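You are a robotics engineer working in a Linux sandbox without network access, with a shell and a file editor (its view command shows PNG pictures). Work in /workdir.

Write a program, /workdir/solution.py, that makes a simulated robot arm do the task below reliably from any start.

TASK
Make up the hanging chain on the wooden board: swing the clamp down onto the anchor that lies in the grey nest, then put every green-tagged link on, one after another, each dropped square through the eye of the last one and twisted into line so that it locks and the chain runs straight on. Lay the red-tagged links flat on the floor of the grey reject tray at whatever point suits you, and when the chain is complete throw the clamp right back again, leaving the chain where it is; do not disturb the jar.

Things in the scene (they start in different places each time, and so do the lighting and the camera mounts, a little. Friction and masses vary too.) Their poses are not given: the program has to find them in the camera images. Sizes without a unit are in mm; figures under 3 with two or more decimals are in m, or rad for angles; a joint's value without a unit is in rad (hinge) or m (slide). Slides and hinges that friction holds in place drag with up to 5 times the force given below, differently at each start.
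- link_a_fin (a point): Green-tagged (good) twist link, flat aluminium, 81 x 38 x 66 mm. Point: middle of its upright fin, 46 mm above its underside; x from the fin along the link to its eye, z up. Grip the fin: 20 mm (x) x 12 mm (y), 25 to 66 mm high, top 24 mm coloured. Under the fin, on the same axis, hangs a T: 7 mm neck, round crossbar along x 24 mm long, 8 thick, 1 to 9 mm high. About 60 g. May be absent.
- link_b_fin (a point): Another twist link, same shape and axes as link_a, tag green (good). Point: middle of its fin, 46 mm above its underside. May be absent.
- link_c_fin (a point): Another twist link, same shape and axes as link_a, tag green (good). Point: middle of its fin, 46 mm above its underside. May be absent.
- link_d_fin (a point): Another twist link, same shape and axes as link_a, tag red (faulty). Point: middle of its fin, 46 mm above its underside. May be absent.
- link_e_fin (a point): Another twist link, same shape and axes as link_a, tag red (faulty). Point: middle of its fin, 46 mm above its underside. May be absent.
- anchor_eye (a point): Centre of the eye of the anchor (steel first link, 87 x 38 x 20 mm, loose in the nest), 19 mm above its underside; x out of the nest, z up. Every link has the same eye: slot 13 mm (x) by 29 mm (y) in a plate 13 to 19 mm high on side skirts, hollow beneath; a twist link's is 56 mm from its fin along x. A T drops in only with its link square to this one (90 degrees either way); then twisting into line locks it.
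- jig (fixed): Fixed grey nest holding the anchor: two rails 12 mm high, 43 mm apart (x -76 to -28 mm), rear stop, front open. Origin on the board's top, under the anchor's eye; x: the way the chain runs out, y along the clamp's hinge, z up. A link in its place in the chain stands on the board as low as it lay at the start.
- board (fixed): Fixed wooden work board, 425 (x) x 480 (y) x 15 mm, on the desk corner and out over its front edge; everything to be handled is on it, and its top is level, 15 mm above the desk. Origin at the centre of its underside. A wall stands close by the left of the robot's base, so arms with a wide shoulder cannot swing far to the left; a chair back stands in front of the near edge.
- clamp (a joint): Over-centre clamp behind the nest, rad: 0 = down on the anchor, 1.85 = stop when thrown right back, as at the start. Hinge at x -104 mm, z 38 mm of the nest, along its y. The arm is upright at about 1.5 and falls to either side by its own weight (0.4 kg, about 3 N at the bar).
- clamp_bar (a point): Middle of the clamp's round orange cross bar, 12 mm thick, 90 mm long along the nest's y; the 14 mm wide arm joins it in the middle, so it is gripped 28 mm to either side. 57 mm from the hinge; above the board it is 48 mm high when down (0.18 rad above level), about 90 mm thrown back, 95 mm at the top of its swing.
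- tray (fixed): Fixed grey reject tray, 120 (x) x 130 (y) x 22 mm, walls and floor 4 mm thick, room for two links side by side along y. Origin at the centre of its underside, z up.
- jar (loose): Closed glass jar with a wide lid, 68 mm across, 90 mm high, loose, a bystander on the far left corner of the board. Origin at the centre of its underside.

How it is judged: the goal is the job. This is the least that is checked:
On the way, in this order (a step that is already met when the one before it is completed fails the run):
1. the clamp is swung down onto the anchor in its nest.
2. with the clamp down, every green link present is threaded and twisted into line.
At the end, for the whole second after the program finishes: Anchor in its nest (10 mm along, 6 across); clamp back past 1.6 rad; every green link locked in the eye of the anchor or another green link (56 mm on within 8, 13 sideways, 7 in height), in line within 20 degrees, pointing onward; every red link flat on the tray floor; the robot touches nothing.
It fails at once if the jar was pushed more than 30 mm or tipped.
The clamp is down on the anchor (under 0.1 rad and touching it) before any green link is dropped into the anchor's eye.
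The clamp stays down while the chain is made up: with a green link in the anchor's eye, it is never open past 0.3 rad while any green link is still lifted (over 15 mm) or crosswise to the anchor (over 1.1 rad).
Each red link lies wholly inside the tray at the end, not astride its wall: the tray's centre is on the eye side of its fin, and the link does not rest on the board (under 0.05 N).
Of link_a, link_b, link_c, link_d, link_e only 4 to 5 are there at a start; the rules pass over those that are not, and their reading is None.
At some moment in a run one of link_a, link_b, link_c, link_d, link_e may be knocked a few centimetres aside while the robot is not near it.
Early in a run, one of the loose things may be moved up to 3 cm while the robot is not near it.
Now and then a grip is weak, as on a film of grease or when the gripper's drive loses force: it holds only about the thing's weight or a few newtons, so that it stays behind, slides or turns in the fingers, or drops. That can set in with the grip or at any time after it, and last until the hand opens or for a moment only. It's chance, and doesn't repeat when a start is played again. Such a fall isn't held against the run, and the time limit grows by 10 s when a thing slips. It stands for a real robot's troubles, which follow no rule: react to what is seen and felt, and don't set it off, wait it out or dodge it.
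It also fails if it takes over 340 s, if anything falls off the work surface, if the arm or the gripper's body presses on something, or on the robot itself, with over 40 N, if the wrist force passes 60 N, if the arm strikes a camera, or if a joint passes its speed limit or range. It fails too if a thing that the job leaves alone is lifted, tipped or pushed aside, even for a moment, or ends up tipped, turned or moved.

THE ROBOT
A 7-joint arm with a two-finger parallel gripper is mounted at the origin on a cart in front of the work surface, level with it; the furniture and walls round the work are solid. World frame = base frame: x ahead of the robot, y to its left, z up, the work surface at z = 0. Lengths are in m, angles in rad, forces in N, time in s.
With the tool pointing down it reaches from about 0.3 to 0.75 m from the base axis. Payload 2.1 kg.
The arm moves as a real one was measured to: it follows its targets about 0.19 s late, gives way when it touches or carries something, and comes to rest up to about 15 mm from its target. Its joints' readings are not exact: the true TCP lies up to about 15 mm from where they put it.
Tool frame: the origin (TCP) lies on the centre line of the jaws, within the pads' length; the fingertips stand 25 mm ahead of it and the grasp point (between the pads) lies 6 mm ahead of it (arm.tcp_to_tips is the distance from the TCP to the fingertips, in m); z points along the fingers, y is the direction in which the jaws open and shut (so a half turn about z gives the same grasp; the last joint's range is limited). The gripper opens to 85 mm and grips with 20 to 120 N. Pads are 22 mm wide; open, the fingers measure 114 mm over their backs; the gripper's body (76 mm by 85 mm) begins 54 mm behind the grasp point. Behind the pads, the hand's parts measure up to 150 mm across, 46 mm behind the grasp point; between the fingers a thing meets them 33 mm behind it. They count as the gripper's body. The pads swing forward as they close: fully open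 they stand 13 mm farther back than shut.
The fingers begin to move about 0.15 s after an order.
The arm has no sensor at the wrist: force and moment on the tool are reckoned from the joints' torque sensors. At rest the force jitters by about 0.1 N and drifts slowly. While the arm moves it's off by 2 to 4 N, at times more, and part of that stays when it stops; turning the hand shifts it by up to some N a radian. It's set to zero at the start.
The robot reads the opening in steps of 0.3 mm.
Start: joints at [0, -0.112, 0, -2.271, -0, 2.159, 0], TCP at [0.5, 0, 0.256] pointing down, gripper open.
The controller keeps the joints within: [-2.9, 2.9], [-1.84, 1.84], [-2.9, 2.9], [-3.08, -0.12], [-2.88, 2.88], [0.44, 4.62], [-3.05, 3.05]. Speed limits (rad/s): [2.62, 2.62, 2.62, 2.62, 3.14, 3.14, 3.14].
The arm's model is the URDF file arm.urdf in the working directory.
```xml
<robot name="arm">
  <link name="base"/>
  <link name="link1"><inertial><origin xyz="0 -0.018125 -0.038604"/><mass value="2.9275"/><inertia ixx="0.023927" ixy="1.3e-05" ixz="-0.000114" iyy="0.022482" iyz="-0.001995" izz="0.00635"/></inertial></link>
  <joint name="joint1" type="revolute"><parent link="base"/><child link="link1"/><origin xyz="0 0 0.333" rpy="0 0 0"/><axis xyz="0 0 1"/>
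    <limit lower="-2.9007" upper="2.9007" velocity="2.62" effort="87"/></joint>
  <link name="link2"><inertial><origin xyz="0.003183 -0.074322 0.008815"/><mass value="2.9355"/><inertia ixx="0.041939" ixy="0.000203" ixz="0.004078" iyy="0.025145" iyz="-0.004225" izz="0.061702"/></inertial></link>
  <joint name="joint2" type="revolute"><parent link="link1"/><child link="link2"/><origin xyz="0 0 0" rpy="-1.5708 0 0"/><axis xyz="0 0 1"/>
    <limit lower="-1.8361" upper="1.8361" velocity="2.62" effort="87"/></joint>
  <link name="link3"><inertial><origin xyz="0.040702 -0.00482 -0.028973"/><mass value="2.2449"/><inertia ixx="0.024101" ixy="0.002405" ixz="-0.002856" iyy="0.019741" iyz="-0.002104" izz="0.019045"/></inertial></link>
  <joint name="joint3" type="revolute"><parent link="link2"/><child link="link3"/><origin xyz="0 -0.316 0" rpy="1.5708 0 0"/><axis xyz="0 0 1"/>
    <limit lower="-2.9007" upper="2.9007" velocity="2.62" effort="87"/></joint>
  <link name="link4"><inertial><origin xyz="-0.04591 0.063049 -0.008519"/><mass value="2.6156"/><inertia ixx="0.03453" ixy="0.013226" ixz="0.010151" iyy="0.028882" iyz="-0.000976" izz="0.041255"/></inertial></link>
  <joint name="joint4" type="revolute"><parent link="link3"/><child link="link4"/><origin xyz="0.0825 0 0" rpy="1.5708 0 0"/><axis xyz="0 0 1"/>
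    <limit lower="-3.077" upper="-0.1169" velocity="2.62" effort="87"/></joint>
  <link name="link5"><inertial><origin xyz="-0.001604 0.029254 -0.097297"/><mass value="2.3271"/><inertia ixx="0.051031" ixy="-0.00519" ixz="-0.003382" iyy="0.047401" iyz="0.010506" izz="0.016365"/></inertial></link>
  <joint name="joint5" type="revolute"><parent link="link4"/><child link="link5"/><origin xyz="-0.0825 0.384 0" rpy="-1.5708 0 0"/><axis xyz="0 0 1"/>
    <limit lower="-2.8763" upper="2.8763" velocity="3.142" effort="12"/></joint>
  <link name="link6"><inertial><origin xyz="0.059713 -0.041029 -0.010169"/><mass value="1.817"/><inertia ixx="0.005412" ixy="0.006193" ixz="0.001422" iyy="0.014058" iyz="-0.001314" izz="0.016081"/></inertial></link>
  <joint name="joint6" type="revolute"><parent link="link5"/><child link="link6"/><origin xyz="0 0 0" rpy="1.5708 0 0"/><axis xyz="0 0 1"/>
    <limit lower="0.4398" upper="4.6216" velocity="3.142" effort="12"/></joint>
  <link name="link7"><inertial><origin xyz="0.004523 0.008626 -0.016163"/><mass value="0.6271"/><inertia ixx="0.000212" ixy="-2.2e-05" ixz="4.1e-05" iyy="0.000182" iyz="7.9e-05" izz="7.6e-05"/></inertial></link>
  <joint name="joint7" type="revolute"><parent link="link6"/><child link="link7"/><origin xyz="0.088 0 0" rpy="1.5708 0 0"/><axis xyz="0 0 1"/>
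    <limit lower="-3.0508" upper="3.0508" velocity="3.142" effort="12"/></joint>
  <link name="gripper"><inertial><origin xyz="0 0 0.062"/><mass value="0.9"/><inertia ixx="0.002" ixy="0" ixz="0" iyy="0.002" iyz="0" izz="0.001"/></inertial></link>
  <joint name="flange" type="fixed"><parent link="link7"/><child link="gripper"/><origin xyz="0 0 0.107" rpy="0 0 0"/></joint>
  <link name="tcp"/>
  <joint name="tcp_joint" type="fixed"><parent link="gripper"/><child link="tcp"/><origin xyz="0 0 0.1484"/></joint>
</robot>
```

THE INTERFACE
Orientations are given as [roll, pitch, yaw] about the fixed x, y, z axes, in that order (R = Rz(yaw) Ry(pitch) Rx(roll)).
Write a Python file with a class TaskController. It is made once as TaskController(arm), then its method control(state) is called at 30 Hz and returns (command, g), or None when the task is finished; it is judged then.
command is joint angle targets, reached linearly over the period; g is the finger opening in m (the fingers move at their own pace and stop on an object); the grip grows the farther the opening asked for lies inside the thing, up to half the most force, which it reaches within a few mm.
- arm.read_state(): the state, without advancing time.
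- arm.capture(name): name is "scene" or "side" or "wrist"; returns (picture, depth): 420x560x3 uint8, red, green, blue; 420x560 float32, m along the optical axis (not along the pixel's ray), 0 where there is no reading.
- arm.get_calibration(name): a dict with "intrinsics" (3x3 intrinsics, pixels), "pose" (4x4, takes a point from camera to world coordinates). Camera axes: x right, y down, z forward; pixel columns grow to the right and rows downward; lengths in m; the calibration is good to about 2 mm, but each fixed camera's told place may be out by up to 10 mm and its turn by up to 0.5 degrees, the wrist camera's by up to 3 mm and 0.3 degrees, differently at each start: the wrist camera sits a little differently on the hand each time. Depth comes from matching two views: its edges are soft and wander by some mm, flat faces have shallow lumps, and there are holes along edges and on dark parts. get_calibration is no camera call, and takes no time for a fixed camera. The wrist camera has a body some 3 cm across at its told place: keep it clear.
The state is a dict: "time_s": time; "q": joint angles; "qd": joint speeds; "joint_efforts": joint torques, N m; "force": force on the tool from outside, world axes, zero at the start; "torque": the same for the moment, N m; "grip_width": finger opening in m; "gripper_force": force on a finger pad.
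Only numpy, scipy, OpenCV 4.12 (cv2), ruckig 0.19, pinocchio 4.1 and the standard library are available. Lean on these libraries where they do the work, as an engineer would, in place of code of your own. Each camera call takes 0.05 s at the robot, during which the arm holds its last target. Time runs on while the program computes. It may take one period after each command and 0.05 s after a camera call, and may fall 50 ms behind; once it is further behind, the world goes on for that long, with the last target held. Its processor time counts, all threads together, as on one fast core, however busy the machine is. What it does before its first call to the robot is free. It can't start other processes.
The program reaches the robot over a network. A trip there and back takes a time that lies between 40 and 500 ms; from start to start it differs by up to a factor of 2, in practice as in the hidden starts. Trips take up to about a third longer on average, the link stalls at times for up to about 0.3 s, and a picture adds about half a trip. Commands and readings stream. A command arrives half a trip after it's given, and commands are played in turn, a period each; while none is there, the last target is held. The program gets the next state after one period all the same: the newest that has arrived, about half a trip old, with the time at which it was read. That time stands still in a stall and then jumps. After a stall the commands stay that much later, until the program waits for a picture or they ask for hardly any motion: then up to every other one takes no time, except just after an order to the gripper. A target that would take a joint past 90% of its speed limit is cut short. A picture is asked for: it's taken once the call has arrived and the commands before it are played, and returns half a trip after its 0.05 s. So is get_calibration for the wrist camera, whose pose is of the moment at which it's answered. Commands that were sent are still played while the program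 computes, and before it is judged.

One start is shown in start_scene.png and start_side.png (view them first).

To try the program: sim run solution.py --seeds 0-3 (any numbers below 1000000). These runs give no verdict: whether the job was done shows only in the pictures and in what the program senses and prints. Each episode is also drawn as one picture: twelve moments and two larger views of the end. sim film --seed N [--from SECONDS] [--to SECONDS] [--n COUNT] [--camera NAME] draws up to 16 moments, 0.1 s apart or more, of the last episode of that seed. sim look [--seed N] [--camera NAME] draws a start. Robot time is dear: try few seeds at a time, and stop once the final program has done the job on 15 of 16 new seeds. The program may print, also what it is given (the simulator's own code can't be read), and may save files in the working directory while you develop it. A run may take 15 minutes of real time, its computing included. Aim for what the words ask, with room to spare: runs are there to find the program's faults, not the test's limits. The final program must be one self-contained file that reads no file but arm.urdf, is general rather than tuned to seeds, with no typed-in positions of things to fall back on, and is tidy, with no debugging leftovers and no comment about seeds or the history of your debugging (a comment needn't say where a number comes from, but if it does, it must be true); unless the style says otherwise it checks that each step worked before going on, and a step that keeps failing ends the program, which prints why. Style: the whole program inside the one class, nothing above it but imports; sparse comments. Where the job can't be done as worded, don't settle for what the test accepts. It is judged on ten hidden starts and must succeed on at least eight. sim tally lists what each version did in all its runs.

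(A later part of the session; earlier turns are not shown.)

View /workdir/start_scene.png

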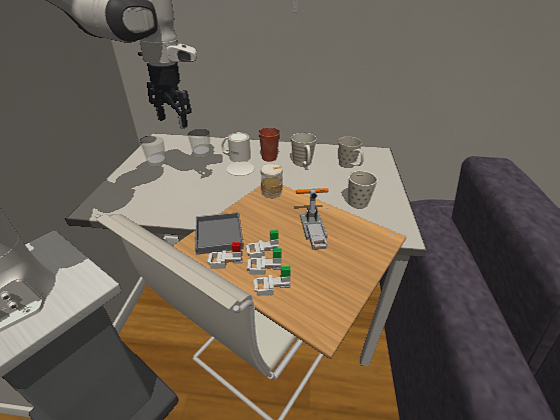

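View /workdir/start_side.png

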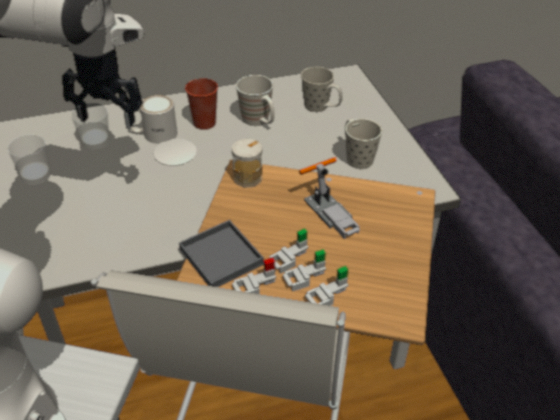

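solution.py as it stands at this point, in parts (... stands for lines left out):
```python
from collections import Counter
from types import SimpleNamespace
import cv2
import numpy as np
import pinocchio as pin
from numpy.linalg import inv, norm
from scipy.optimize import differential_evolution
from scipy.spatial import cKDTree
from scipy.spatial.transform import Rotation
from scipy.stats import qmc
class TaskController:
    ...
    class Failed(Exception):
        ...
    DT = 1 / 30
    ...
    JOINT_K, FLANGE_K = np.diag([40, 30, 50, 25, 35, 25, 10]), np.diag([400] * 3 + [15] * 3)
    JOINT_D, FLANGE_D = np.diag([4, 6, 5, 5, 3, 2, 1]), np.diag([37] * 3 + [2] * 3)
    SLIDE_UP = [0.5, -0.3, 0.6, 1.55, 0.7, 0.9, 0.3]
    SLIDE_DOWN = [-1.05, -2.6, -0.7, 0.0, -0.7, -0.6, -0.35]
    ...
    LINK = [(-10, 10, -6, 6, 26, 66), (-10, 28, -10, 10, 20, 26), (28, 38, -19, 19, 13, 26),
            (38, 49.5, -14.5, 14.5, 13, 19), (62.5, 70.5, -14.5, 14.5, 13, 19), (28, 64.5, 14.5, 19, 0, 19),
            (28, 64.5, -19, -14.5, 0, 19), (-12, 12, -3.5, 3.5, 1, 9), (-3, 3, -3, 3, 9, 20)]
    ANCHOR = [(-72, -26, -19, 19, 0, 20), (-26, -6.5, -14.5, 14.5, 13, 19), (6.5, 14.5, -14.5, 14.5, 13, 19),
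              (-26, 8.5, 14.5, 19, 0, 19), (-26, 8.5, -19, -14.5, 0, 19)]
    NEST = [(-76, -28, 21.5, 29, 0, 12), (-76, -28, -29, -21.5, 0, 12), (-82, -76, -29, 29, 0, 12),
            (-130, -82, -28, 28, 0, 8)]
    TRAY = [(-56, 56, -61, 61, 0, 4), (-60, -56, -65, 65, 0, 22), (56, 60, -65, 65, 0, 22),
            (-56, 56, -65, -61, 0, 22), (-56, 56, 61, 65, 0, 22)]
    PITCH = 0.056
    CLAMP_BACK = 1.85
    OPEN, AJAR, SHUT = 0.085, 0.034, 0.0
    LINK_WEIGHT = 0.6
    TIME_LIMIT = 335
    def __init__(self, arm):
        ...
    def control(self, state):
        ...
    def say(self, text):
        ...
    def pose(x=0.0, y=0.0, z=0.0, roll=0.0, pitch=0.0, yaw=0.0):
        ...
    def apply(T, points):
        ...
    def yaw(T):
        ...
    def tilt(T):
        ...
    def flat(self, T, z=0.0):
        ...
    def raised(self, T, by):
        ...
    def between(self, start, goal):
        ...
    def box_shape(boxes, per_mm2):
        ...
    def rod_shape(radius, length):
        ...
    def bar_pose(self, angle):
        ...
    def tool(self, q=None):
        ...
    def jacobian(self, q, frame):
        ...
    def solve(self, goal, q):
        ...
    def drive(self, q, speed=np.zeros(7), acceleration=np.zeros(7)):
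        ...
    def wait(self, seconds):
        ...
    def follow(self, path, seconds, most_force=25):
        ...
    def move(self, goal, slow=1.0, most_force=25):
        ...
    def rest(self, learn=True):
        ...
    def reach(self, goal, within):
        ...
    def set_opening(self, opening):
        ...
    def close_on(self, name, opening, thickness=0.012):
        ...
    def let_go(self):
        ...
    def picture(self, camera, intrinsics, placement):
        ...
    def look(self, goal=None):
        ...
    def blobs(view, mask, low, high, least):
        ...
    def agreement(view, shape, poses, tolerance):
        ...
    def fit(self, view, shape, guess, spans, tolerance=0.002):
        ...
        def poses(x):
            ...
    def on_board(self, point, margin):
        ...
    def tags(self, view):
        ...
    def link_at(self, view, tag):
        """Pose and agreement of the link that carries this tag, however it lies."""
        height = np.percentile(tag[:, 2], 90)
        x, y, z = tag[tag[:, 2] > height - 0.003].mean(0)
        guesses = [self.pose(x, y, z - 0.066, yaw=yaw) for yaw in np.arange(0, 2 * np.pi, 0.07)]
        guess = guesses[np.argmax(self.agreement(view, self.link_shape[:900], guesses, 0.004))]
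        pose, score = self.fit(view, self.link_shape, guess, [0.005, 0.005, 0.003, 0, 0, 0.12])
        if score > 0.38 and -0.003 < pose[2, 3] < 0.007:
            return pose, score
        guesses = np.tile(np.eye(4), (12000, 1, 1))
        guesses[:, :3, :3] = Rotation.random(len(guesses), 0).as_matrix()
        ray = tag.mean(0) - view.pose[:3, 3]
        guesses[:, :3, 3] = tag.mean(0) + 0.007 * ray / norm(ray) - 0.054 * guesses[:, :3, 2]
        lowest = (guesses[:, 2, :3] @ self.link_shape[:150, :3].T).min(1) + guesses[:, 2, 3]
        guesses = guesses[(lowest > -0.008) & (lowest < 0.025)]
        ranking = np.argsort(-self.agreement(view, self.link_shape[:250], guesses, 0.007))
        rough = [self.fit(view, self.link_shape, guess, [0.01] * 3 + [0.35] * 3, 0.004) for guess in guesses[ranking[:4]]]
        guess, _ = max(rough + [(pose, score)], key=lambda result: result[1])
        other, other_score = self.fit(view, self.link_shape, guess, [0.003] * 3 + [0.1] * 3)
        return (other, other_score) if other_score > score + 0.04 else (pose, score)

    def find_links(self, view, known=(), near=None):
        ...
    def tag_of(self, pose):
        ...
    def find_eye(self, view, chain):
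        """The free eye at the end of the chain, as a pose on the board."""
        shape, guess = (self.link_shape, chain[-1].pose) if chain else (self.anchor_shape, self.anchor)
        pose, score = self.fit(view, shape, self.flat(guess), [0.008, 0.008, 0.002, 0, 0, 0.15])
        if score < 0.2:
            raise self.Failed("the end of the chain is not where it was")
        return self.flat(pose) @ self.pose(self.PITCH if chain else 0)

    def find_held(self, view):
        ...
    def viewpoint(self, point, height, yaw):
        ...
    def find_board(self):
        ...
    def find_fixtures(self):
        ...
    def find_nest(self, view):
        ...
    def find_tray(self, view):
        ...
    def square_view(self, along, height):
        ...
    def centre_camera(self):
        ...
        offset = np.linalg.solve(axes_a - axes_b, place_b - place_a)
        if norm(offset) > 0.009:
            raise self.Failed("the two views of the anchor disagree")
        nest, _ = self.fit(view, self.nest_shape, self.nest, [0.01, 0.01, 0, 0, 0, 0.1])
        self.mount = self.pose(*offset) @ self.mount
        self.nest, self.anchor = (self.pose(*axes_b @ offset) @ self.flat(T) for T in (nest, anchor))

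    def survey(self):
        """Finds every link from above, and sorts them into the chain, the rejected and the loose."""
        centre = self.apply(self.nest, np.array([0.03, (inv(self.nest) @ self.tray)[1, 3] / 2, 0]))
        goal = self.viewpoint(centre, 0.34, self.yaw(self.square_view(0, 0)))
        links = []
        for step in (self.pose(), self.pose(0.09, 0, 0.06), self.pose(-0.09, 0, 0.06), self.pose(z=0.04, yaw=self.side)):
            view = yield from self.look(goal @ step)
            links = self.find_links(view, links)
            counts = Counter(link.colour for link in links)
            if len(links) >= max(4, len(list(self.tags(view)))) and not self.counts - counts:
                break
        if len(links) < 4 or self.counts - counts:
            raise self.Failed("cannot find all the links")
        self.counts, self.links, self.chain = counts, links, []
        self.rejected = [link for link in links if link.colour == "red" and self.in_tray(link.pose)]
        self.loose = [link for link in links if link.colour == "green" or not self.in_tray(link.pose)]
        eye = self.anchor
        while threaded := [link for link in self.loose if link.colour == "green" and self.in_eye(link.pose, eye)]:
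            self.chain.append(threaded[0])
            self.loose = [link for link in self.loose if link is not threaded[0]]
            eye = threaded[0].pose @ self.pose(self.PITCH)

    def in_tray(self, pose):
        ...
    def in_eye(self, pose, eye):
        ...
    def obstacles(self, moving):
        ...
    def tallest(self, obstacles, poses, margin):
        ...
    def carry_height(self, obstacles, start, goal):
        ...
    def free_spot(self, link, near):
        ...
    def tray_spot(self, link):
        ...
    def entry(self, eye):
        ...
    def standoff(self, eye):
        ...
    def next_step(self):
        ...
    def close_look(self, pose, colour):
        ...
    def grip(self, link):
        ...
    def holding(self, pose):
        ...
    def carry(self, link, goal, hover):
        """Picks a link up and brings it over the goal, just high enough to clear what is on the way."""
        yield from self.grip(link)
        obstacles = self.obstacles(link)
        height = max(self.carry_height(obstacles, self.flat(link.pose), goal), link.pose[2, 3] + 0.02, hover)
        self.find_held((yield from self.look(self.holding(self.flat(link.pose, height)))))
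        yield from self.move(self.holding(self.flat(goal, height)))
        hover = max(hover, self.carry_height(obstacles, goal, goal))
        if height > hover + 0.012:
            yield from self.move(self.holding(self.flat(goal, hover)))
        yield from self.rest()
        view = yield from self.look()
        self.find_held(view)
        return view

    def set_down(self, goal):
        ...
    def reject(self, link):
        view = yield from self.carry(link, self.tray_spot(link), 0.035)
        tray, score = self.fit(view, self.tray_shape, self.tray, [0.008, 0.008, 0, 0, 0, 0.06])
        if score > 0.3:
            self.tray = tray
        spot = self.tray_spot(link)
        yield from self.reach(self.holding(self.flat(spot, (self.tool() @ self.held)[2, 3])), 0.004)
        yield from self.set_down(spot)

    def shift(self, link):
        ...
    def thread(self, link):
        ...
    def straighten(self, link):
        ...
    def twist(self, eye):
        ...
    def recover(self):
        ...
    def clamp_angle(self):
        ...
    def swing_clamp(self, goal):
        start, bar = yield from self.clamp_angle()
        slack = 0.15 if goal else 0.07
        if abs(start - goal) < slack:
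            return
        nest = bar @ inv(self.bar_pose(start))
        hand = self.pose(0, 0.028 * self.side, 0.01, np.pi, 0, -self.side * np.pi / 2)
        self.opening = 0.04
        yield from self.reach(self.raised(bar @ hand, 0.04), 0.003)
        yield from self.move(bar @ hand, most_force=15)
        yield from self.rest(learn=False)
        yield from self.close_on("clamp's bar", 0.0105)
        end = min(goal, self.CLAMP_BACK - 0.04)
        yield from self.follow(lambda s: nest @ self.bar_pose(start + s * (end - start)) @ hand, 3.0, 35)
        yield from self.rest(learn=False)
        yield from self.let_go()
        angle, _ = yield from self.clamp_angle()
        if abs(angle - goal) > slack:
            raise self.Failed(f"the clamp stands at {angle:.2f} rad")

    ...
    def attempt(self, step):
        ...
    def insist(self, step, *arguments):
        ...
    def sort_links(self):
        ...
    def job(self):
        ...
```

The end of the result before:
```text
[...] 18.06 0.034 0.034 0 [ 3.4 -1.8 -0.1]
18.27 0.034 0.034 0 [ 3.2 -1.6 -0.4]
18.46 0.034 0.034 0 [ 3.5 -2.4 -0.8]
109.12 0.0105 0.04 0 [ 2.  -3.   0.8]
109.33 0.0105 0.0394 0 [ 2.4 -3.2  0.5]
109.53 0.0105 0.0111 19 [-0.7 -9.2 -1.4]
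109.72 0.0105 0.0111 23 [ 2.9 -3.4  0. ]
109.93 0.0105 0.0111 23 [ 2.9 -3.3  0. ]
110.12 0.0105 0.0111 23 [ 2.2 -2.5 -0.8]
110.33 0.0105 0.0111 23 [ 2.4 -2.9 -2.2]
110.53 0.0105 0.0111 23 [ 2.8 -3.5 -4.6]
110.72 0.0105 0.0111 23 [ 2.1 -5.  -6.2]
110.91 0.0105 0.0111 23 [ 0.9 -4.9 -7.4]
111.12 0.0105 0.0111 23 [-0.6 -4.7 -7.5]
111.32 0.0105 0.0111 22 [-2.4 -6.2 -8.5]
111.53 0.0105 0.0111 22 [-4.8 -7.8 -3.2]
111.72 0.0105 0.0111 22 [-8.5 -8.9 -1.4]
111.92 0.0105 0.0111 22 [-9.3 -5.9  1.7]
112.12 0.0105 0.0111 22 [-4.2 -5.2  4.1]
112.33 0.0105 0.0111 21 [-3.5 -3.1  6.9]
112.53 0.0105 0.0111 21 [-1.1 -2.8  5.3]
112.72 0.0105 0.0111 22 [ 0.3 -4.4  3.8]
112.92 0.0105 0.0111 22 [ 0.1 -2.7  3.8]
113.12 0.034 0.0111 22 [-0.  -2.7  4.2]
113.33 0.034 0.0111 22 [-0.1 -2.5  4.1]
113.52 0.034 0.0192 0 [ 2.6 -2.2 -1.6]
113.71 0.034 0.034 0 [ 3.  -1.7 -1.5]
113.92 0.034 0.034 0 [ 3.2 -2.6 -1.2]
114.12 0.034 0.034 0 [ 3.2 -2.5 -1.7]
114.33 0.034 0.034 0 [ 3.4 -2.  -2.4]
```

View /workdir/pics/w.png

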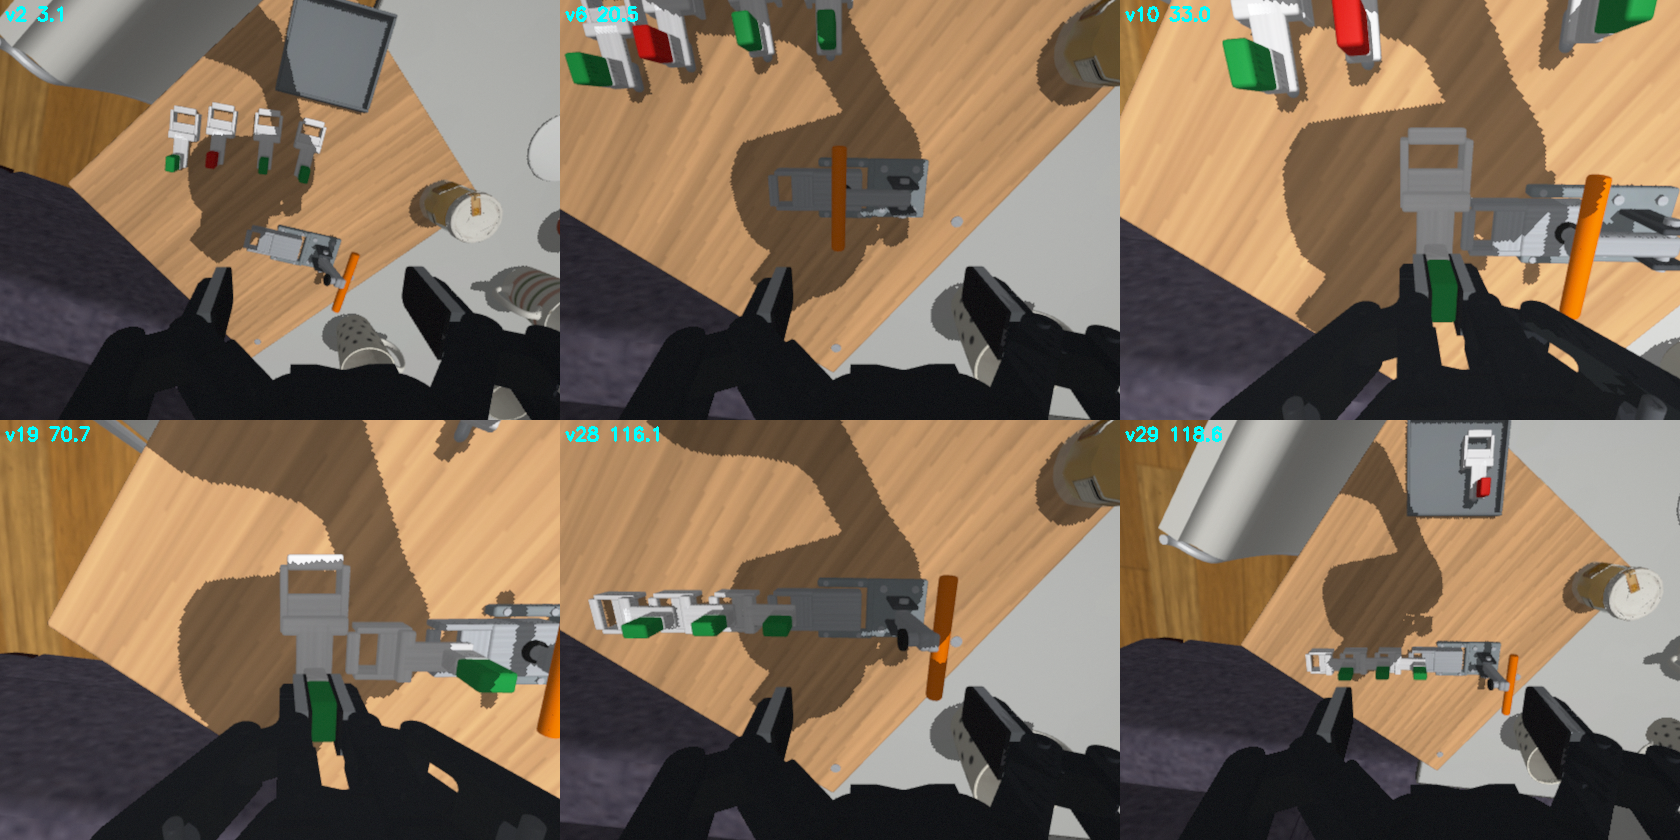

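```bash
cd /workdir; cat > ed.py <<'E'
def edit(*pairs):
    s=open('solution.py').read()
    for a,b in pairs:
        assert s.count(a)==1,(s.count(a),a)
        s=s.replace(a,b)
    open('solution.py','w').write(s)
E
python3 - <<'E'
from ed import edit
edit(('''        goal = self.viewpoint(centre, 0.34, self.yaw(self.square_view(0, 0)))
        links = []
''','''        goal = self.viewpoint(centre, 0.35, self.yaw(self.square_view(0, 0)))
        self.opening, links = self.OPEN, []
'''),
('''            view = yield from self.look(goal @ step)
''','''            view = yield from self.look(goal @ step)
            self.register(view)
'''),
('''    def survey(self):
''','''    def register(self, view):
        """Shifts a distant view onto the nest as seen from close by, since the arm's error grows with the height."""
        nest, score = self.fit(view, self.nest_shape, self.nest, [0.02, 0.02, 0, 0, 0, 0], 0.003)
        if score > 0.25:
            shift = (self.nest - nest)[:3, 3]
            view.pose, view.points = self.pose(*shift) @ view.pose, view.points + shift
        tray, score = self.fit(view, self.tray_shape, self.tray, [0.02, 0.02, 0, 0, 0, 0.04], 0.003)
        if score > 0.5:
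            self.tray = tray

    def survey(self):
'''),
("self.flat(guess), [0.008, 0.008, 0.002, 0, 0, 0.15])","self.flat(guess), [0.01, 0.01, 0.002, 0, 0, 0.15])"),
("self.tray, [0.008, 0.008, 0, 0, 0, 0.06])","self.tray, [0.015, 0.015, 0, 0, 0, 0.06])"),
("if score > 0.38 and","if score > 0.35 and"),
('''        yield from self.move(self.holding(self.flat(goal, height)))
''','''        # The fin is midway between the jaws, so a sideways offset is the camera's.
        centring = self.pose(y=-0.6 * self.tag_of(self.held)[1])
        self.mount, self.held = centring @ self.mount, centring @ self.held
        yield from self.move(self.holding(self.flat(goal, height)))
'''),
('''        slack = 0.15 if goal else 0.07
''','''        slack = 0.1 if goal else 0.06
'''),
("0.028 * self.side, 0.01, np.pi","0.028 * self.side, 0.006, np.pi"),
('''        end = min(goal, self.CLAMP_BACK - 0.04)
        yield from self.follow(lambda s: nest @ self.bar_pose(start + s * (end - start)) @ hand, 3.0, 35)
        yield from self.rest(learn=False)
''','''        yield from self.follow(lambda s: nest @ self.bar_pose(start + s * (goal - start)) @ hand, 3.0, 35)
        # The bar drags between the pads and the arm gives way, so it is pressed home at the end.
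        if goal:
            yield from self.set_opening(0.015)
        yield from self.move(nest @ self.bar_pose(goal + (0.14 if goal else -0.05)) @ hand)
        yield from self.rest(learn=False)
'''))
E
python3 mkdev.py; time sim run dev.py --seeds 1-8
```

```text
seed 1: ran (122.86 s, 2.02 s of it while the program computed)
  peaks (forces smoothed over 0.04 s; joint_speed as a share of its limit): {'wrist_N': 14.06, 'joint_speed': 0.48}
  printed:
    [  9.3 s] swing the clamp down
    [ 25.0 s] lay a red link in the tray
    [ 42.1 s] put a green link on
    [ 64.2 s] lay a red link in the tray
    [ 80.7 s] put a green link on
    [103.3 s] throw the clamp back
    [120.8 s] done: 2 green on the chain, 2 red in the tray
    d/run_19156582 lag 0.32 [ 0.52 -0.25  0.6   1.59  0.79  0.9   0.29] [-1.11 -2.5  -0.7   0.19 -0.77 -0.56 -0.33] [ -81.7   14.  -116.6]
    anchor [-0.7 -0.8  0. ] [ 0.   0.  -0.8]
    chain [-1.4  0.8 -0.5] [ 0.  -0.   0.2]
    chain [-0.1 -0.6 -0.3] [ 0.  -0.   1.3]
    tray [-29.9 -26.7   3.2] [ 0.  0. -1.]
    tray [-28.7  28.7   3.4] [ 0.  -0.   0.6]
seed 2: ran (156.08 s, 2.92 s of it while the program computed)
  peaks (forces smoothed over 0.04 s; joint_speed as a share of its limit): {'wrist_N': 11.11, 'joint_speed': 0.51}
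  printed:
    [  9.8 s] swing the clamp down
    [ 26.7 s] put a green link on
    [ 50.9 s] lay a red link in the tray
    [ 68.9 s] lay a red link in the tray
    [ 87.1 s] put a green link on
    [110.9 s] put a green link on
    [134.9 s] throw the clamp back
    [153.8 s] done: 3 green on the chain, 2 red in the tray
    d/run_19242793 lag 0.38 [ 0.49 -0.25  0.6   1.62  0.81  0.91  0.29] [-1.1  -2.53 -0.7   0.18 -0.75 -0.55 -0.33] [ -82.6   15.8 -116.6]
    anchor [0.7 1.2 0. ] [ 0.   0.  -0.5]
    chain [-2.1  1.3 -0.6] [ 0.   0.  -0.1]
    chain [-0.9  0.3 -0. ] [ 0.   0.  -0.1]
    chain [-1.3  0.8 -0.3] [ 0. -0.  0.]
    tray [-28.7 -28.3   3.3] [ 0.  -0.   0.7]
    tray [-29.3  27.    3.3] [ 0.  -0.   2.1]
seed 3: ran (118.05 s, 1.92 s of it while the program computed)
  peaks (forces smoothed over 0.04 s; joint_speed as a share of its limit): {'wrist_N': 13.53, 'joint_speed': 0.49}
  printed:
    [  8.8 s] swing the clamp down
    [ 23.9 s] put a green link on
    [ 45.0 s] put a green link on
    [ 66.2 s] lay a red link in the tray
    [ 82.5 s] lay a red link in the tray
    [ 98.8 s] throw the clamp back
    [116.0 s] done: 2 green on the chain, 2 red in the tray
    d/run_19146561 lag 0.26 [ 0.54 -0.26  0.6   1.6   0.81  0.91  0.29] [-1.04 -2.36 -0.7   0.21 -0.71 -0.58 -0.33] [ -80.3   16.3 -116.6]
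    anchor [-2.3  2.4  0. ] [ 0.  -0.   1.1]
    chain [ 0.6  2.  -0.5] [ 0.   0.  -1.5]
    chain [ 0.2  1.  -0.2] [ 0.  -0.   0.8]
    tray [-29.7 -27.4   3.4] [ 0.   0.  -0.8]
    tray [-28.9  28.2   3.2] [ 0.  0. -0.]
seed 4: ran (133.75 s, 2.06 s of it while the program computed)
  peaks (forces smoothed over 0.04 s; joint_speed as a share of its limit): {'wrist_N': 13.13, 'joint_speed': 0.51}
  printed:
    [  9.3 s] swing the clamp down
    [ 25.2 s] put a green link on
    [ 48.0 s] put a green link on
    [ 71.8 s] put a green link on
    [ 96.1 s] lay a red link in the tray
    [113.9 s] throw the clamp back
    [131.6 s] done: 3 green on the chain, 1 red in the tray
    d/run_19190124 lag 0.32 [ 0.51 -0.16  0.6   1.56  0.8   0.92  0.29] [-1.03 -2.49 -0.7   0.14 -0.75 -0.56 -0.33] [ -80.2   15.9 -116.6]
    anchor [1.5 0.5 0. ] [ 0.   0.  -0.1]
    chain [-1.9  0.2 -0.4] [ 0.   0.  -1.3]
    chain [ 0.9  1.  -0.1] [ 0.  -0.   1.3]
    chain [-0.4  1.  -0.5] [ 0.   0.  -0.4]
    tray [-30.5 -29.7   3.4] [ 0.  -0.   2.5]
seed 5: ran (131.27 s, 2.07 s of it while the program computed)
  peaks (forces smoothed over 0.04 s; joint_speed as a share of its limit): {'wrist_N': 12.84, 'joint_speed': 0.46}
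  printed:
    [  9.2 s] swing the clamp down
    [ 24.8 s] put a green link on
    [ 47.7 s] put a green link on
    [ 72.3 s] lay a red link in the tray
    [ 89.3 s] put a green link on
    [112.1 s] throw the clamp back
    [129.2 s] done: 3 green on the chain, 1 red in the tray
    d/run_19484699 lag 0.33 [ 0.49 -0.25  0.6   1.61  0.81  0.91  0.3 ] [-1.1  -2.53 -0.7   0.2  -0.75 -0.56 -0.33] [ -77.8   17.1 -116.6]
    anchor [-3.6  1.2  0. ] [ 0.   0.  -0.7]
    chain [ 3.6  0.9 -0.4] [ 0.   0.  -1.5]
    chain [ 0.3  1.3 -0. ] [ 0.   0.  -0.1]
    chain [ 1.3  0.7 -0.3] [ 0.  -0.   0.6]
    tray [-28.6 -28.    3.1] [ 0.  -0.   1.5]
seed 6: ran (153.26 s, 2.47 s of it while the program computed)
  peaks (forces smoothed over 0.04 s; joint_speed as a share of its limit): {'wrist_N': 12.05, 'joint_speed': 0.51}
  printed:
    [  9.4 s] swing the clamp down
    [ 25.9 s] put a green link on
    [ 49.2 s] put a green link on
    [ 74.2 s] lay a red link in the tray
    [ 91.5 s] lay a red link in the tray
    [109.2 s] put a green link on
    [132.7 s] throw the clamp back
    [151.1 s] done: 3 green on the chain, 2 red in the tray
    d/run_19570426 lag 0.32 [ 0.43 -0.25  0.6   1.61  0.81  0.92  0.29] [-1.1  -2.59 -0.7   0.16 -0.75 -0.57 -0.33] [ -80.4   17.1 -116.6]
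    anchor [3.2 0.9 0. ] [ 0.   0.  -0.1]
    chain [ 0.1  0.7 -0.8] [ 0.  -0.   0.7]
    chain [-0.5  0.7  0.1] [ 0.   0.  -1.8]
    chain [ 0.1 -0.9 -0.3] [ 0.  -0.   1.5]
    tray [-29.6 -26.4   3.1] [ 0.   0.  -0.6]
    tray [-27.8  28.5   3.2] [ 0. -0.  1.]
seed 7: ran (156.1 s, 3.26 s of it while the program computed)
  peaks (forces smoothed over 0.04 s; joint_speed as a share of its limit): {'wrist_N': 14.12, 'joint_speed': 0.49}
  printed:
    [  8.5 s] swing the clamp down
    [ 23.6 s] put a green link on
    [ 44.5 s] put a green link on
    [ 65.8 s] lay a red link in the tray
    [ 81.8 s] lay a red link in the tray
    [ 87.3 s] the fingers did not get down beside the fin
    [ 91.2 s] lay a red link in the tray
    [ 96.7 s] the fingers did not get down beside the fin
    [100.7 s] put a green link on
    [105.2 s] the hand ran into something
    [109.3 s] put a green link on
    [114.6 s] the fingers did not get down beside the fin
    [118.5 s] put a green link on
    [123.1 s] the hand ran into something
    [127.2 s] lay a red link in the tray
    [132.8 s] the fingers did not get down beside the fin
    [136.6 s] put a green link on
    [141.4 s] the hand ran into something
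    [145.5 s] put a green link on
    [150.1 s] the hand ran into something
    [154.1 s] giving up: five tries to put a green link on came to nothing
    d/run_19603383 lag 0.23 [ 0.58 -0.21  0.6   1.6   0.81  0.92  0.29] [-1.11 -2.24 -0.7   0.01 -0.76 -0.57 -0.33] [ -80.7   14.9 -116.6]
    anchor [-2.4  0.2  0. ] [ 0.  -0.   0.2]
    chain [ 0.8  1.2 -0.7] [ 0.  -0.   0.1]
    chain [-1.2  0.5 -0.1] [ 0.   0.  -0.2]
    tray [-29.8 -25.9   3.2] [ 0.   0.  -1.5]
seed 8: ran (145.51 s, 2.27 s of it while the program computed)
  peaks (forces smoothed over 0.04 s; joint_speed as a share of its limit): {'wrist_N': 16.13, 'joint_speed': 0.48}
  printed:
    [  9.6 s] swing the clamp down
    [ 26.3 s] put a green link on
    [ 48.6 s] lay a red link in the tray
    [ 66.5 s] put a green link on
    [ 71.6 s] the hand ran into something
    [ 76.1 s] lay a red link in the tray
    [ 81.9 s] the fingers did not get down beside the fin
    [ 86.2 s] lay a red link in the tray
    [102.9 s] put a green link on
    [126.0 s] throw the clamp back
    [143.4 s] done: 2 green on the chain, 2 red in the tray
    d/run_19596720 lag 0.33 [ 0.52 -0.33  0.6   1.6   0.8   0.91  0.29] [-1.14 -2.67 -0.7   0.23 -0.76 -0.58 -0.33] [ -80.8   14.5 -116.6]
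    anchor [ 2.2 -1.   0. ] [ 0.  0. -1.]
    chain [ 0.4  1.3 -0.4] [ 0.   0.  -0.4]
    chain [ 0.3  1.4 -0.6] [ 0.   0.  -0.5]
    tray [-30.7 -26.    3.4] [ 0. -0.  0.]
    tray [-29.3  30.3   3.4] [ 0.   0.  -1.2]
seed 1 drawn, picture: /workdir/pics/film_17_1.png
seed 2 drawn, picture: /workdir/pics/film_17_2.png
seed 3 drawn, picture: /workdir/pics/film_17_3.png
seed 4 drawn, picture: /workdir/pics/film_17_4.png
seed 5 drawn, picture: /workdir/pics/film_17_5.png
seed 6 drawn, picture: /workdir/pics/film_17_6.png
seed 7 drawn, picture: /workdir/pics/film_17_7.png
seed 8 drawn, picture: /workdir/pics/film_17_8.png
8 run

real	13m51.468s
user	0m0.057s
sys	0m0.026s
```

```bash
cd /workdir; awk '$1>80 && $1<115' d/run_19603383.txt; echo; awk '$1>66 && $1<92' d/run_19596720.txt; grep -h "'bar'" d/run_19*.txt | awk '{print $7,$8}' | tr '\n' ' '; grep -h held d/run_19*.txt | cut -c1-60 | awk 'NR%2' | head -50; grep -h "'nest'" d/run_19596720.txt
```

```text
  81.8   rest 1 err [-0.4  0.  -0.8] q [-0.6  0.   0.  -1.9  0.3  0.8 -0.7] F [ 0.4  0.5 -1.1]
  81.8    fit v21 ['nest'] [ 530.9 -489.1    0. ] [   0.    0. -141.] sc 0.39 cpu 0.04
  81.8    fit v21 ['tray'] [ 403.3 -252.2    0. ] [  0.   -0.  130.9] sc 0.63 cpu 0.08
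  81.8    fit v21 ['link'] [ 490.7 -518.5   -0.9] [   0.     0.  -140.2] sc 0.45 cpu 0.11
  81.8    fit v21 ['link'] [ 533.7 -483.    -0.6] [   0.     0.  -141.1] sc 0.43 cpu 0.10
  81.8    fit v21 ['link'] [ 463.1 -377.7   -0.7] [  0.   -0.  124.7] sc 0.43 cpu 0.13
  81.8    fit v21 ['link'] [ 442.1 -257.8    3.1] [  0.   -0.  129.8] sc 0.44 cpu 0.14
  81.8    fit v21 ['link'] [ 443.1 -406.8   -0.6] [  0.   -0.  138.9] sc 0.37 cpu 0.10
  81.8 ## lay a red link in the tray
  84.2   rest 1 err [-0.6  0.6  0. ] q [ 0.2 -2.2 -0.  -3.2 -0.   0.9  0.4] F [-1.3 -3.   3. ]
  84.2    fit v22 ['link'] [ 444.9 -405.6   -0.5] [  0.   -0.  138.9] sc 0.59 cpu 0.12
  85.7   rest 1 err [-0.   0.2  0.3] q [ 0.2 -1.   0.  -0.5  0.5 -0.5  0.1] F [ 0.1 -1.3  4.7]
  87.3   rest 0 err [ 6.3 -9.7 23.2] q [ -4.3 -33.1  -0.   11.6   0.7 -12.6  -0.3] F [-1.7 -2.1 12.5]
  87.3 ## the fingers did not get down beside the fin
  87.7   rest 0 err [ 1.1 -1.   1.5] q [ 0.  -0.8 -0.   2.5 -0.   0.   0. ] F [-0.9 -0.1 -0.4]
  91.2   rest 1 err [ 0.1  0.  -0.5] q [ 0.3  1.  -0.   0.1 -0.5  0.  -0.2] F [-0.3 -3.  -2. ]
  91.2    fit v23 ['nest'] [ 530.2 -489.4    0. ] [   0.    0. -141.] sc 0.41 cpu 0.04
  91.2    fit v23 ['tray'] [ 403.1 -252.6    0. ] [  0.  -0. 130.] sc 0.65 cpu 0.04
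  91.2    fit v23 ['link'] [ 491.8 -517.8   -0.8] [   0.     0.  -140.2] sc 0.48 cpu 0.14
  91.2    fit v23 ['link'] [ 534.4 -482.4   -0.6] [   0.     0.  -140.4] sc 0.44 cpu 0.09
  91.2    fit v23 ['link'] [ 463.4 -376.5   -0.7] [  0.  -0. 130.] sc 0.42 cpu 0.14
  91.2    fit v23 ['link'] [ 443.2 -257.     3.2] [  0.   -0.  130.6] sc 0.43 cpu 0.12
  91.2    fit v23 ['link'] [ 444.  -406.2   -0.8] [  0.   -0.  138.3] sc 0.41 cpu 0.09
  91.2 ## lay a red link in the tray
  93.7   rest 1 err [-0.1  0.1 -0.3] q [ 0.   0.2  0.  -0.5 -0.   0.6  0.1] F [-0.8 -0.6  1.4]
  93.7    fit v24 ['link'] [ 445.  -405.9   -0.3] [  0.   -0.  138.5] sc 0.59 cpu 0.10
  95.1   rest 1 err [ 0.1 -0.   0.5] q [ 0.1 -0.7  0.   0.3  0.6 -0.8 -0.3] F [-0.7 -4.1  2.1]
  96.7   rest 0 err [  6.3 -10.   22.9] q [ -4.6 -31.8   0.   12.9   0.5 -13.4  -0.3] F [-2.  -0.6 12.8]
  96.7 ## the fingers did not get down beside the fin
  97.2   rest 0 err [ 1.1 -1.   1.6] q [ 0.  -0.9  0.   2.6 -0.   0.1 -0. ] F [-0.4  1.5  1.1]
 100.7   rest 1 err [-0.  -0.   0.1] q [ 0.1 -0.1  0.   0.3 -0.5 -0.3 -0. ] F [-1.  -0.6 -2.1]
 100.7    fit v25 ['nest'] [ 531.3 -490.6    0. ] [   0.    0. -141.] sc 0.39 cpu 0.04
 100.7    fit v25 ['tray'] [ 401.9 -251.8    0. ] [  0.   -0.  129.6] sc 0.66 cpu 0.06
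 100.7    fit v25 ['link'] [ 533.  -481.    -0.8] [   0.     0.  -140.4] sc 0.42 cpu 0.09
 100.7    fit v25 ['link'] [ 490.5 -517.5   -0.9] [   0.     0.  -141.7] sc 0.45 cpu 0.12
 100.7    fit v25 ['link'] [ 460.7 -376.    -0.8] [  0.   -0.  128.5] sc 0.43 cpu 0.08
 100.7    fit v25 ['link'] [ 442.2 -256.     3.1] [  0.   -0.  130.4] sc 0.47 cpu 0.10
 100.7    fit v25 ['link'] [ 443.1 -405.2   -0.8] [  0.   -0.  138.5] sc 0.40 cpu 0.13
 100.7 ## put a green link on
 103.1   rest 1 err [-0.1 -0.  -0.5] q [-0.1  0.8 -0.   0.  -0.6  0.3  0.4] F [-0.8 -1.7  2.6]
 103.1    fit v26 ['link'] [ 462.6 -376.7   -0.4] [  0.   -0.  129.4] sc 0.57 cpu 0.10
 104.6   rest 1 err [ 0.  -0.   0.2] q [-0.  -0.4  0.   0.1  0.1 -0.6 -0. ] F [ 0.6 -2.2  1.2]
 105.2 ## the hand ran into something
 105.9   rest 0 err [ 4.5 -3.8 21.3] q [  0.6 -37.1   0.1   2.8  -2.3 -19.5   3.6] F [-1.1  1.3 10.6]
 109.3   rest 1 err [-0.2  0.1  0.3] q [-0.1 -1.1  0.  -0.8 -0.   0.  -0.2] F [-0.  -1.9 -1.2]
 109.3    fit v27 ['nest'] [ 531.1 -490.4    0. ] [   0.    0. -141.] sc 0.42 cpu 0.04
 109.3    fit v27 ['tray'] [ 402.2 -251.1    0. ] [  0.   -0.  130.5] sc 0.64 cpu 0.05
 109.3    fit v27 ['link'] [ 490.7 -517.2   -0.9] [   0.     0.  -140.8] sc 0.46 cpu 0.11
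 109.3    fit v27 ['link'] [ 533.3 -481.5   -0.7] [   0.     0.  -140.5] sc 0.46 cpu 0.09
 109.3    fit v27 ['link'] [ 460.7 -375.8   -0.7] [  0.   -0.  128.4] sc 0.44 cpu 0.14
 109.3    fit v27 ['link'] [ 441.9 -256.5    3.1] [  0.   -0.  129.9] sc 0.47 cpu 0.11
 109.3    fit v27 ['link'] [ 442.6 -404.7   -0.8] [  0.   -0.  138.1] sc 0.40 cpu 0.09
 109.3 ## put a green link on
 111.7   rest 1 err [-0.  -0.  -0.2] q [-0.   0.3 -0.  -0.1 -0.1  0.5  0.1] F [ 0.3 -3.5  2.6]
 111.7    fit v28 ['link'] [ 462.4 -376.6   -0.4] [  0.   -0.  129.1] sc 0.61 cpu 0.12
 113.2   rest 1 err [ 0.1 -0.1  0.3] q [ 0.  -0.5 -0.   0.1  0.1  0.  -0.1] F [ 0.7 -1.3  1.9]
 114.6   rest 0 err [ 4.6 -3.9 24.9] q [  0.8 -44.3   0.1   2.5  -2.3 -26.    3.7] F [-1.6  1.8 13.9]
 114.6 ## the fingers did not get down beside the fin

  66.5   rest 1 err [-0.1  0.3 -0.9] q [ 0.1 -0.1 -0.  -2.3  0.1  1.4  0.3] F [-1.8  4.8 -0.3]
  66.5    fit v16 ['nest'] [ 524.6 -489.7    0. ] [   0.     0.  -134.5] sc 0.42 cpu 0.03
  66.5    fit v16 ['tray'] [ 393.7 -248.8    0. ] [  0.   -0.  129.3] sc 0.65 cpu 0.06
  66.5    fit v16 ['link'] [ 475.8 -368.6   -0.8] [  0.   -0.  111.6] sc 0.45 cpu 0.10
  66.5    fit v16 ['link'] [ 524.7 -481.5   -1. ] [   0.     0.  -135.1] sc 0.46 cpu 0.08
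  66.5    fit v16 ['link'] [ 434.8 -254.3    3.5] [  0.   -0.  130.4] sc 0.46 cpu 0.11
  66.5    fit v16 ['link'] [ 450.  -377.4   -0.7] [  0.   -0.  134.4] sc 0.46 cpu 0.10
  66.5 ## put a green link on
  69.2   rest 1 err [-1.   0.4 -0.2] q [-0.4 -1.8 -0.  -3.3 -0.6  0.6 -0.1] F [-2.5  5.7  1.1]
  69.2    fit v17 ['link'] [ 475.  -370.4   -0.4] [  0.   -0.  111.9] sc 0.57 cpu 0.10
  70.9   rest 1 err [-0.2 -0.1  0.3] q [-0.2 -0.9  0.  -0.4 -0.9 -0.6  0.7] F [-0.5  5.4 -0.2]
  71.6 ## the hand ran into something
  72.4   rest 0 err [ 9.8 -7.2 28.5] q [  0.7 -42.2   0.4  11.7  -0.4 -17.3   1. ] F [-0.   9.9 14.1]
  76.1   rest 1 err [ 0.2  0.1 -0.3] q [-0.1  0.9  0.1  0.5  0.8 -0.1 -0.4] F [-0.2  5.3 -0.9]
  76.1    fit v18 ['nest'] [ 525.  -488.2    0. ] [   0.     0.  -134.5] sc 0.42 cpu 0.03
  76.1    fit v18 ['tray'] [ 393.5 -250.     0. ] [  0.   -0.  128.8] sc 0.64 cpu 0.07
  76.1    fit v18 ['link'] [ 525.  -482.8   -0.7] [   0.     0.  -135.9] sc 0.45 cpu 0.09
  76.1    fit v18 ['link'] [ 475.6 -370.1   -0.8] [  0.   -0.  111.5] sc 0.44 cpu 0.11
  76.1    fit v18 ['link'] [ 433.9 -255.7    3.3] [  0.   -0.  130.1] sc 0.49 cpu 0.14
  76.1    fit v18 ['link'] [ 447.  -379.5   -0.8] [  0.   -0.  131.8] sc 0.41 cpu 0.13
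  76.1 ## lay a red link in the tray
  78.8   rest 1 err [-0.  -0.  -0.1] q [-0.1 -0.1  0.  -0.6  0.1  1.2 -0.4] F [-2.9  3.4 -0.7]
  78.8    fit v19 ['link'] [ 446.7 -380.9   -0.4] [  0.   -0.  132.4] sc 0.60 cpu 0.12
  80.5   rest 1 err [ 0.2 -0.   0.4] q [ 0.1 -0.5 -0.   0.4  0.5 -0.4  0.1] F [-0.5  3.9  0.8]
  81.9   rest 0 err [  7.9 -11.2  24.2] q [ -4.7 -34.2  -0.3  12.4  -1.9  -7.4   1. ] F [-2.5  5.  12.2]
  81.9 ## the fingers did not get down beside the fin
  82.5   rest 0 err [ 0.9 -0.6  1.4] q [-0.  -1.5  0.3  1.4  0.  -0.   0. ] F [-1.   3.4 -1.5]
  86.2   rest 1 err [ 0.2 -0.1 -0.4] q [-0.   1.2 -0.   0.8  0.2 -0.  -0.1] F [-1.1  4.3 -3.3]
  86.2    fit v20 ['nest'] [ 525.3 -488.8    0. ] [   0.     0.  -134.5] sc 0.43 cpu 0.02
  86.2    fit v20 ['tray'] [ 393.7 -250.5    0. ] [  0.   -0.  129.3] sc 0.66 cpu 0.03
  86.2    fit v20 ['link'] [ 481.8 -369.7   -0.8] [  0.   -0.  125.6] sc 0.46 cpu 0.08
  86.2    fit v20 ['link'] [ 524.7 -482.    -0.7] [   0.     0.  -136.3] sc 0.48 cpu 0.07
  86.2    fit v20 ['link'] [ 433.8 -255.8    3.1] [  0.   -0.  129.7] sc 0.48 cpu 0.09
  86.2    fit v20 ['link'] [ 446.8 -379.4   -0.7] [  0.   -0.  132.2] sc 0.42 cpu 0.08
  86.2 ## lay a red link in the tray
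  88.8   rest 1 err [-0.3  0.2  0.1] q [-0.  -1.1  0.  -1.5  0.   0.3 -0.1] F [-0.4  4.9 -0.4]
  88.8    fit v21 ['link'] [ 446.7 -380.6   -0.4] [  0.   -0.  132.5] sc 0.61 cpu 0.10
  90.6   rest 1 err [ 0.1 -0.1  0.2] q [ 0.  -0.2  0.   0.3 -0.1 -0.4  0.2] F [-0.7  4.1  1.4]
-410.7 90. -461.9 47.5] -462.1 47.6] -407.8 88.7] -388.6 90.5] -444. 47.5] -445.6 47.4] -386.5 88.7] -412.8 90.5] -461.1 47.6] -460.9 47.5] -414.2 89.4] -415.7 88.5] -464.2 47.5] -463.7 47.4] -414.8 88.4] -406.5 91.5] -454. 47.4] -452.8 47.4] -403.3 88.6] -412.7 91.1] -462. 47.1] -462.8 47.1] -409.1 88.2] -390.2 88.7] -446.6 47.4] -445.1 47.4] -389.3 88.5] -401.8 88.7] -450.1 47.5]   31.2   held [ 1.9 -0.9 -0.4] [-0.7 -0.  -0.4] at [ 398.9 -
  36.3   held [ 1.8 -1.2 -0.4] [-0.6  0.1  0.6] at [ 523.1 -
  54.3   held [ 2.1 -0.6 -0.1] [-0.7  0.  -0.1] at [ 451.8 -
  74.0   held [ 2.5 -0.4 -0.5] [-0.4 -0.1 -0. ] at [ 343.7 -
  90.0   held [ 1.8 -0.6 -0.6] [-0.1 -0.1  0. ] at [ 487.2 -
  33.1   held [ 2.6 -1.5 -0.1] [0.1 0.3 0.4] at [ 357.1 -346
  49.9   held [ 2.  -0.4 -0.6] [-0.3 -0.  -0.3] at [ 406.1 -
  55.2   held [ 2.1 -0.3 -0.5] [-0.5  0.  -0.5] at [ 529.6 -
  74.0   held [ 2.2  0.  -0.3] [ 0.   0.1 -0.6] at [ 399.  -
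  91.0   held [ 1.9 -0.1 -0.3] [-0.4  0.1 -0.7] at [ 467.  -
  33.0   held [ 2.2 -0.3 -0.2] [-0.2  0.1 -0.3] at [ 486.2 -
  38.8   held [ 2.1 -0.8 -0.1] [-0.7  0.2  0.2] at [ 538.2 -
  59.3   held [ 1.8  0.3 -0.1] [-0.4  0.1 -0.6] at [ 463.3 -
  80.2   held [ 2.2  1.  -0.1] [-0.2 -0.  -0.8] at [ 355.4 -
  86.8   held [ 2.  -0.5 -0.2] [-0.5  0.1  0.1] at [ 447.4 -
 106.6   held [ 1.7 -0.5  0.1] [-1.   0.3 -0.7] at [ 442.2 -
  37.9   held [ 1.7 -0.8 -0.8] [-0.4  0.   0.3] at [ 494.4 -
  59.5   held [ 1.7 -1.1 -0.5] [-1.4  0.1  0.4] at [ 334.7 -
  77.5   held [ 1.5 -0.3 -0.5] [-0.1 -0.  -0.6] at [ 402.3 -
  95.7   held [ 1.9  0.4 -0.8] [-1.  -0.1 -0.8] at [ 365.8 -
 101.5   held [ 1.9 -0.4 -0.7] [-0.9 -0.  -0.7] at [ 481.  -
 122.0   held [ 2.4 -1.1 -0.5] [-0.7 -0.1  0.3] at [ 406.5 -
  32.4   held [-1.6 -1.2 -1.5] [-0.4  3.9  0.2] at [ 446.5 -
  38.7   held [-1.7 -0.4 -1.5] [-0.7  3.8  0.5] at [ 536.2 -
  59.4   held [-2.1 -0.7 -3.7] [-0.7  4.8  0.5] at [ 460.1 -
  80.0   held [ 1.4 -0.8 -0.3] [-0.8 -0.1  0.2] at [ 416.9 -
  96.9   held [ 1.7 -0.3 -0.2] [-0.1  0.1 -0.3] at [ 487.9 -
 102.7   held [ 1.7  0.  -0.3] [-0.4 -0.  -0.3] at [ 446.3 -
  36.3   held [ 1.3 -0.6 -0.6] [-0.6  0.3 -0.4] at [ 499.5 -
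  57.4   held [ 1.8 -1.2 -0.6] [-1.1  0.2 -0.2] at [ 355.8 -
  65.0   held [ 1.9 -0.5 -0.8] [-0.5 -0.1 -0.1] at [ 484.  -
  84.5   held [ 2.1 -1.2 -0.3] [-0.3  0.2  0.3] at [ 444.2 -
 102.4   held [ 0.8 -0.9 -0.7] [-0.9  0.1 -0.1] at [ 405.2 -
 120.2   held [ 1.8 -1.1 -0.4] [-1.   0.1  0.6] at [ 415.1 -
  34.1   held [ 2.1 -0.5 -0.5] [-0.7 -0.1 -0.2] at [ 407.6 -
  39.5   held [ 1.6 -0.3 -0.3] [-0.8  0.1 -0.7] at [ 524.8 -
  59.3   held [ 1.1 -0.3  0. ] [-0.3  0.2 -0.5] at [ 432.2 -
  96.1   held [ 1.2  0.1 -0.7] [-0.7  0.2 -0.7] at [ 389.4 -
 113.1   held [ 2.2 -0.5 -0.3] [-0.2 -0.1 -0.8] at [ 458.6 -
  30.7   held [ 2.5 -0.7 -0.1] [-0.7  0.1  0. ] at [ 400.1 -
  35.7   held [ 2.4 -0.3 -0.2] [-0.5 -0.  -0.5] at [ 533.  -
  54.0   held [ 1.7 -1.3 -0.2] [-1.4  0.2  0.7] at [ 461.1 -
  73.1   held [-1.  -0.7 -1.1] [-1.   3.5  0.4] at [ 365.2 -
   9.6    fit v4 ['nest'] [ 527.3 -482.3    0. ] [   0.     0.  -134.5] sc 0.52 cpu 0.06
  26.3    fit v7 ['nest'] [ 524.4 -488.7    0. ] [   0.     0.  -134.5] sc 0.40 cpu 0.04
  48.6    fit v12 ['nest'] [ 526.1 -487.8    0. ] [   0.     0.  -134.5] sc 0.41 cpu 0.04
  66.5    fit v16 ['nest'] [ 524.6 -489.7    0. ] [   0.     0.  -134.5] sc 0.42 cpu 0.03
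  76.1    fit v18 ['nest'] [ 525.  -488.2    0. ] [   0.     0.  -134.5] sc 0.42 cpu 0.03
  86.2    fit v20 ['nest'] [ 525.3 -488.8    0. ] [   0.     0.  -134.5] sc 0.43 cpu 0.02
 102.9    fit v24 ['nest'] [ 525.3 -488.1    0. ] [   0.     0.  -134.5] sc 0.41 cpu 0.03
 126.0    fit v29 ['nest'] [ 524.7 -488.6    0. ] [   0.     0.  -134.5] sc 0.41 cpu 0.04
 143.4    fit v32 ['nest'] [ 525.2 -487.6    0. ] [   0.     0.  -134.5] sc 0.52 cpu 0.03
```

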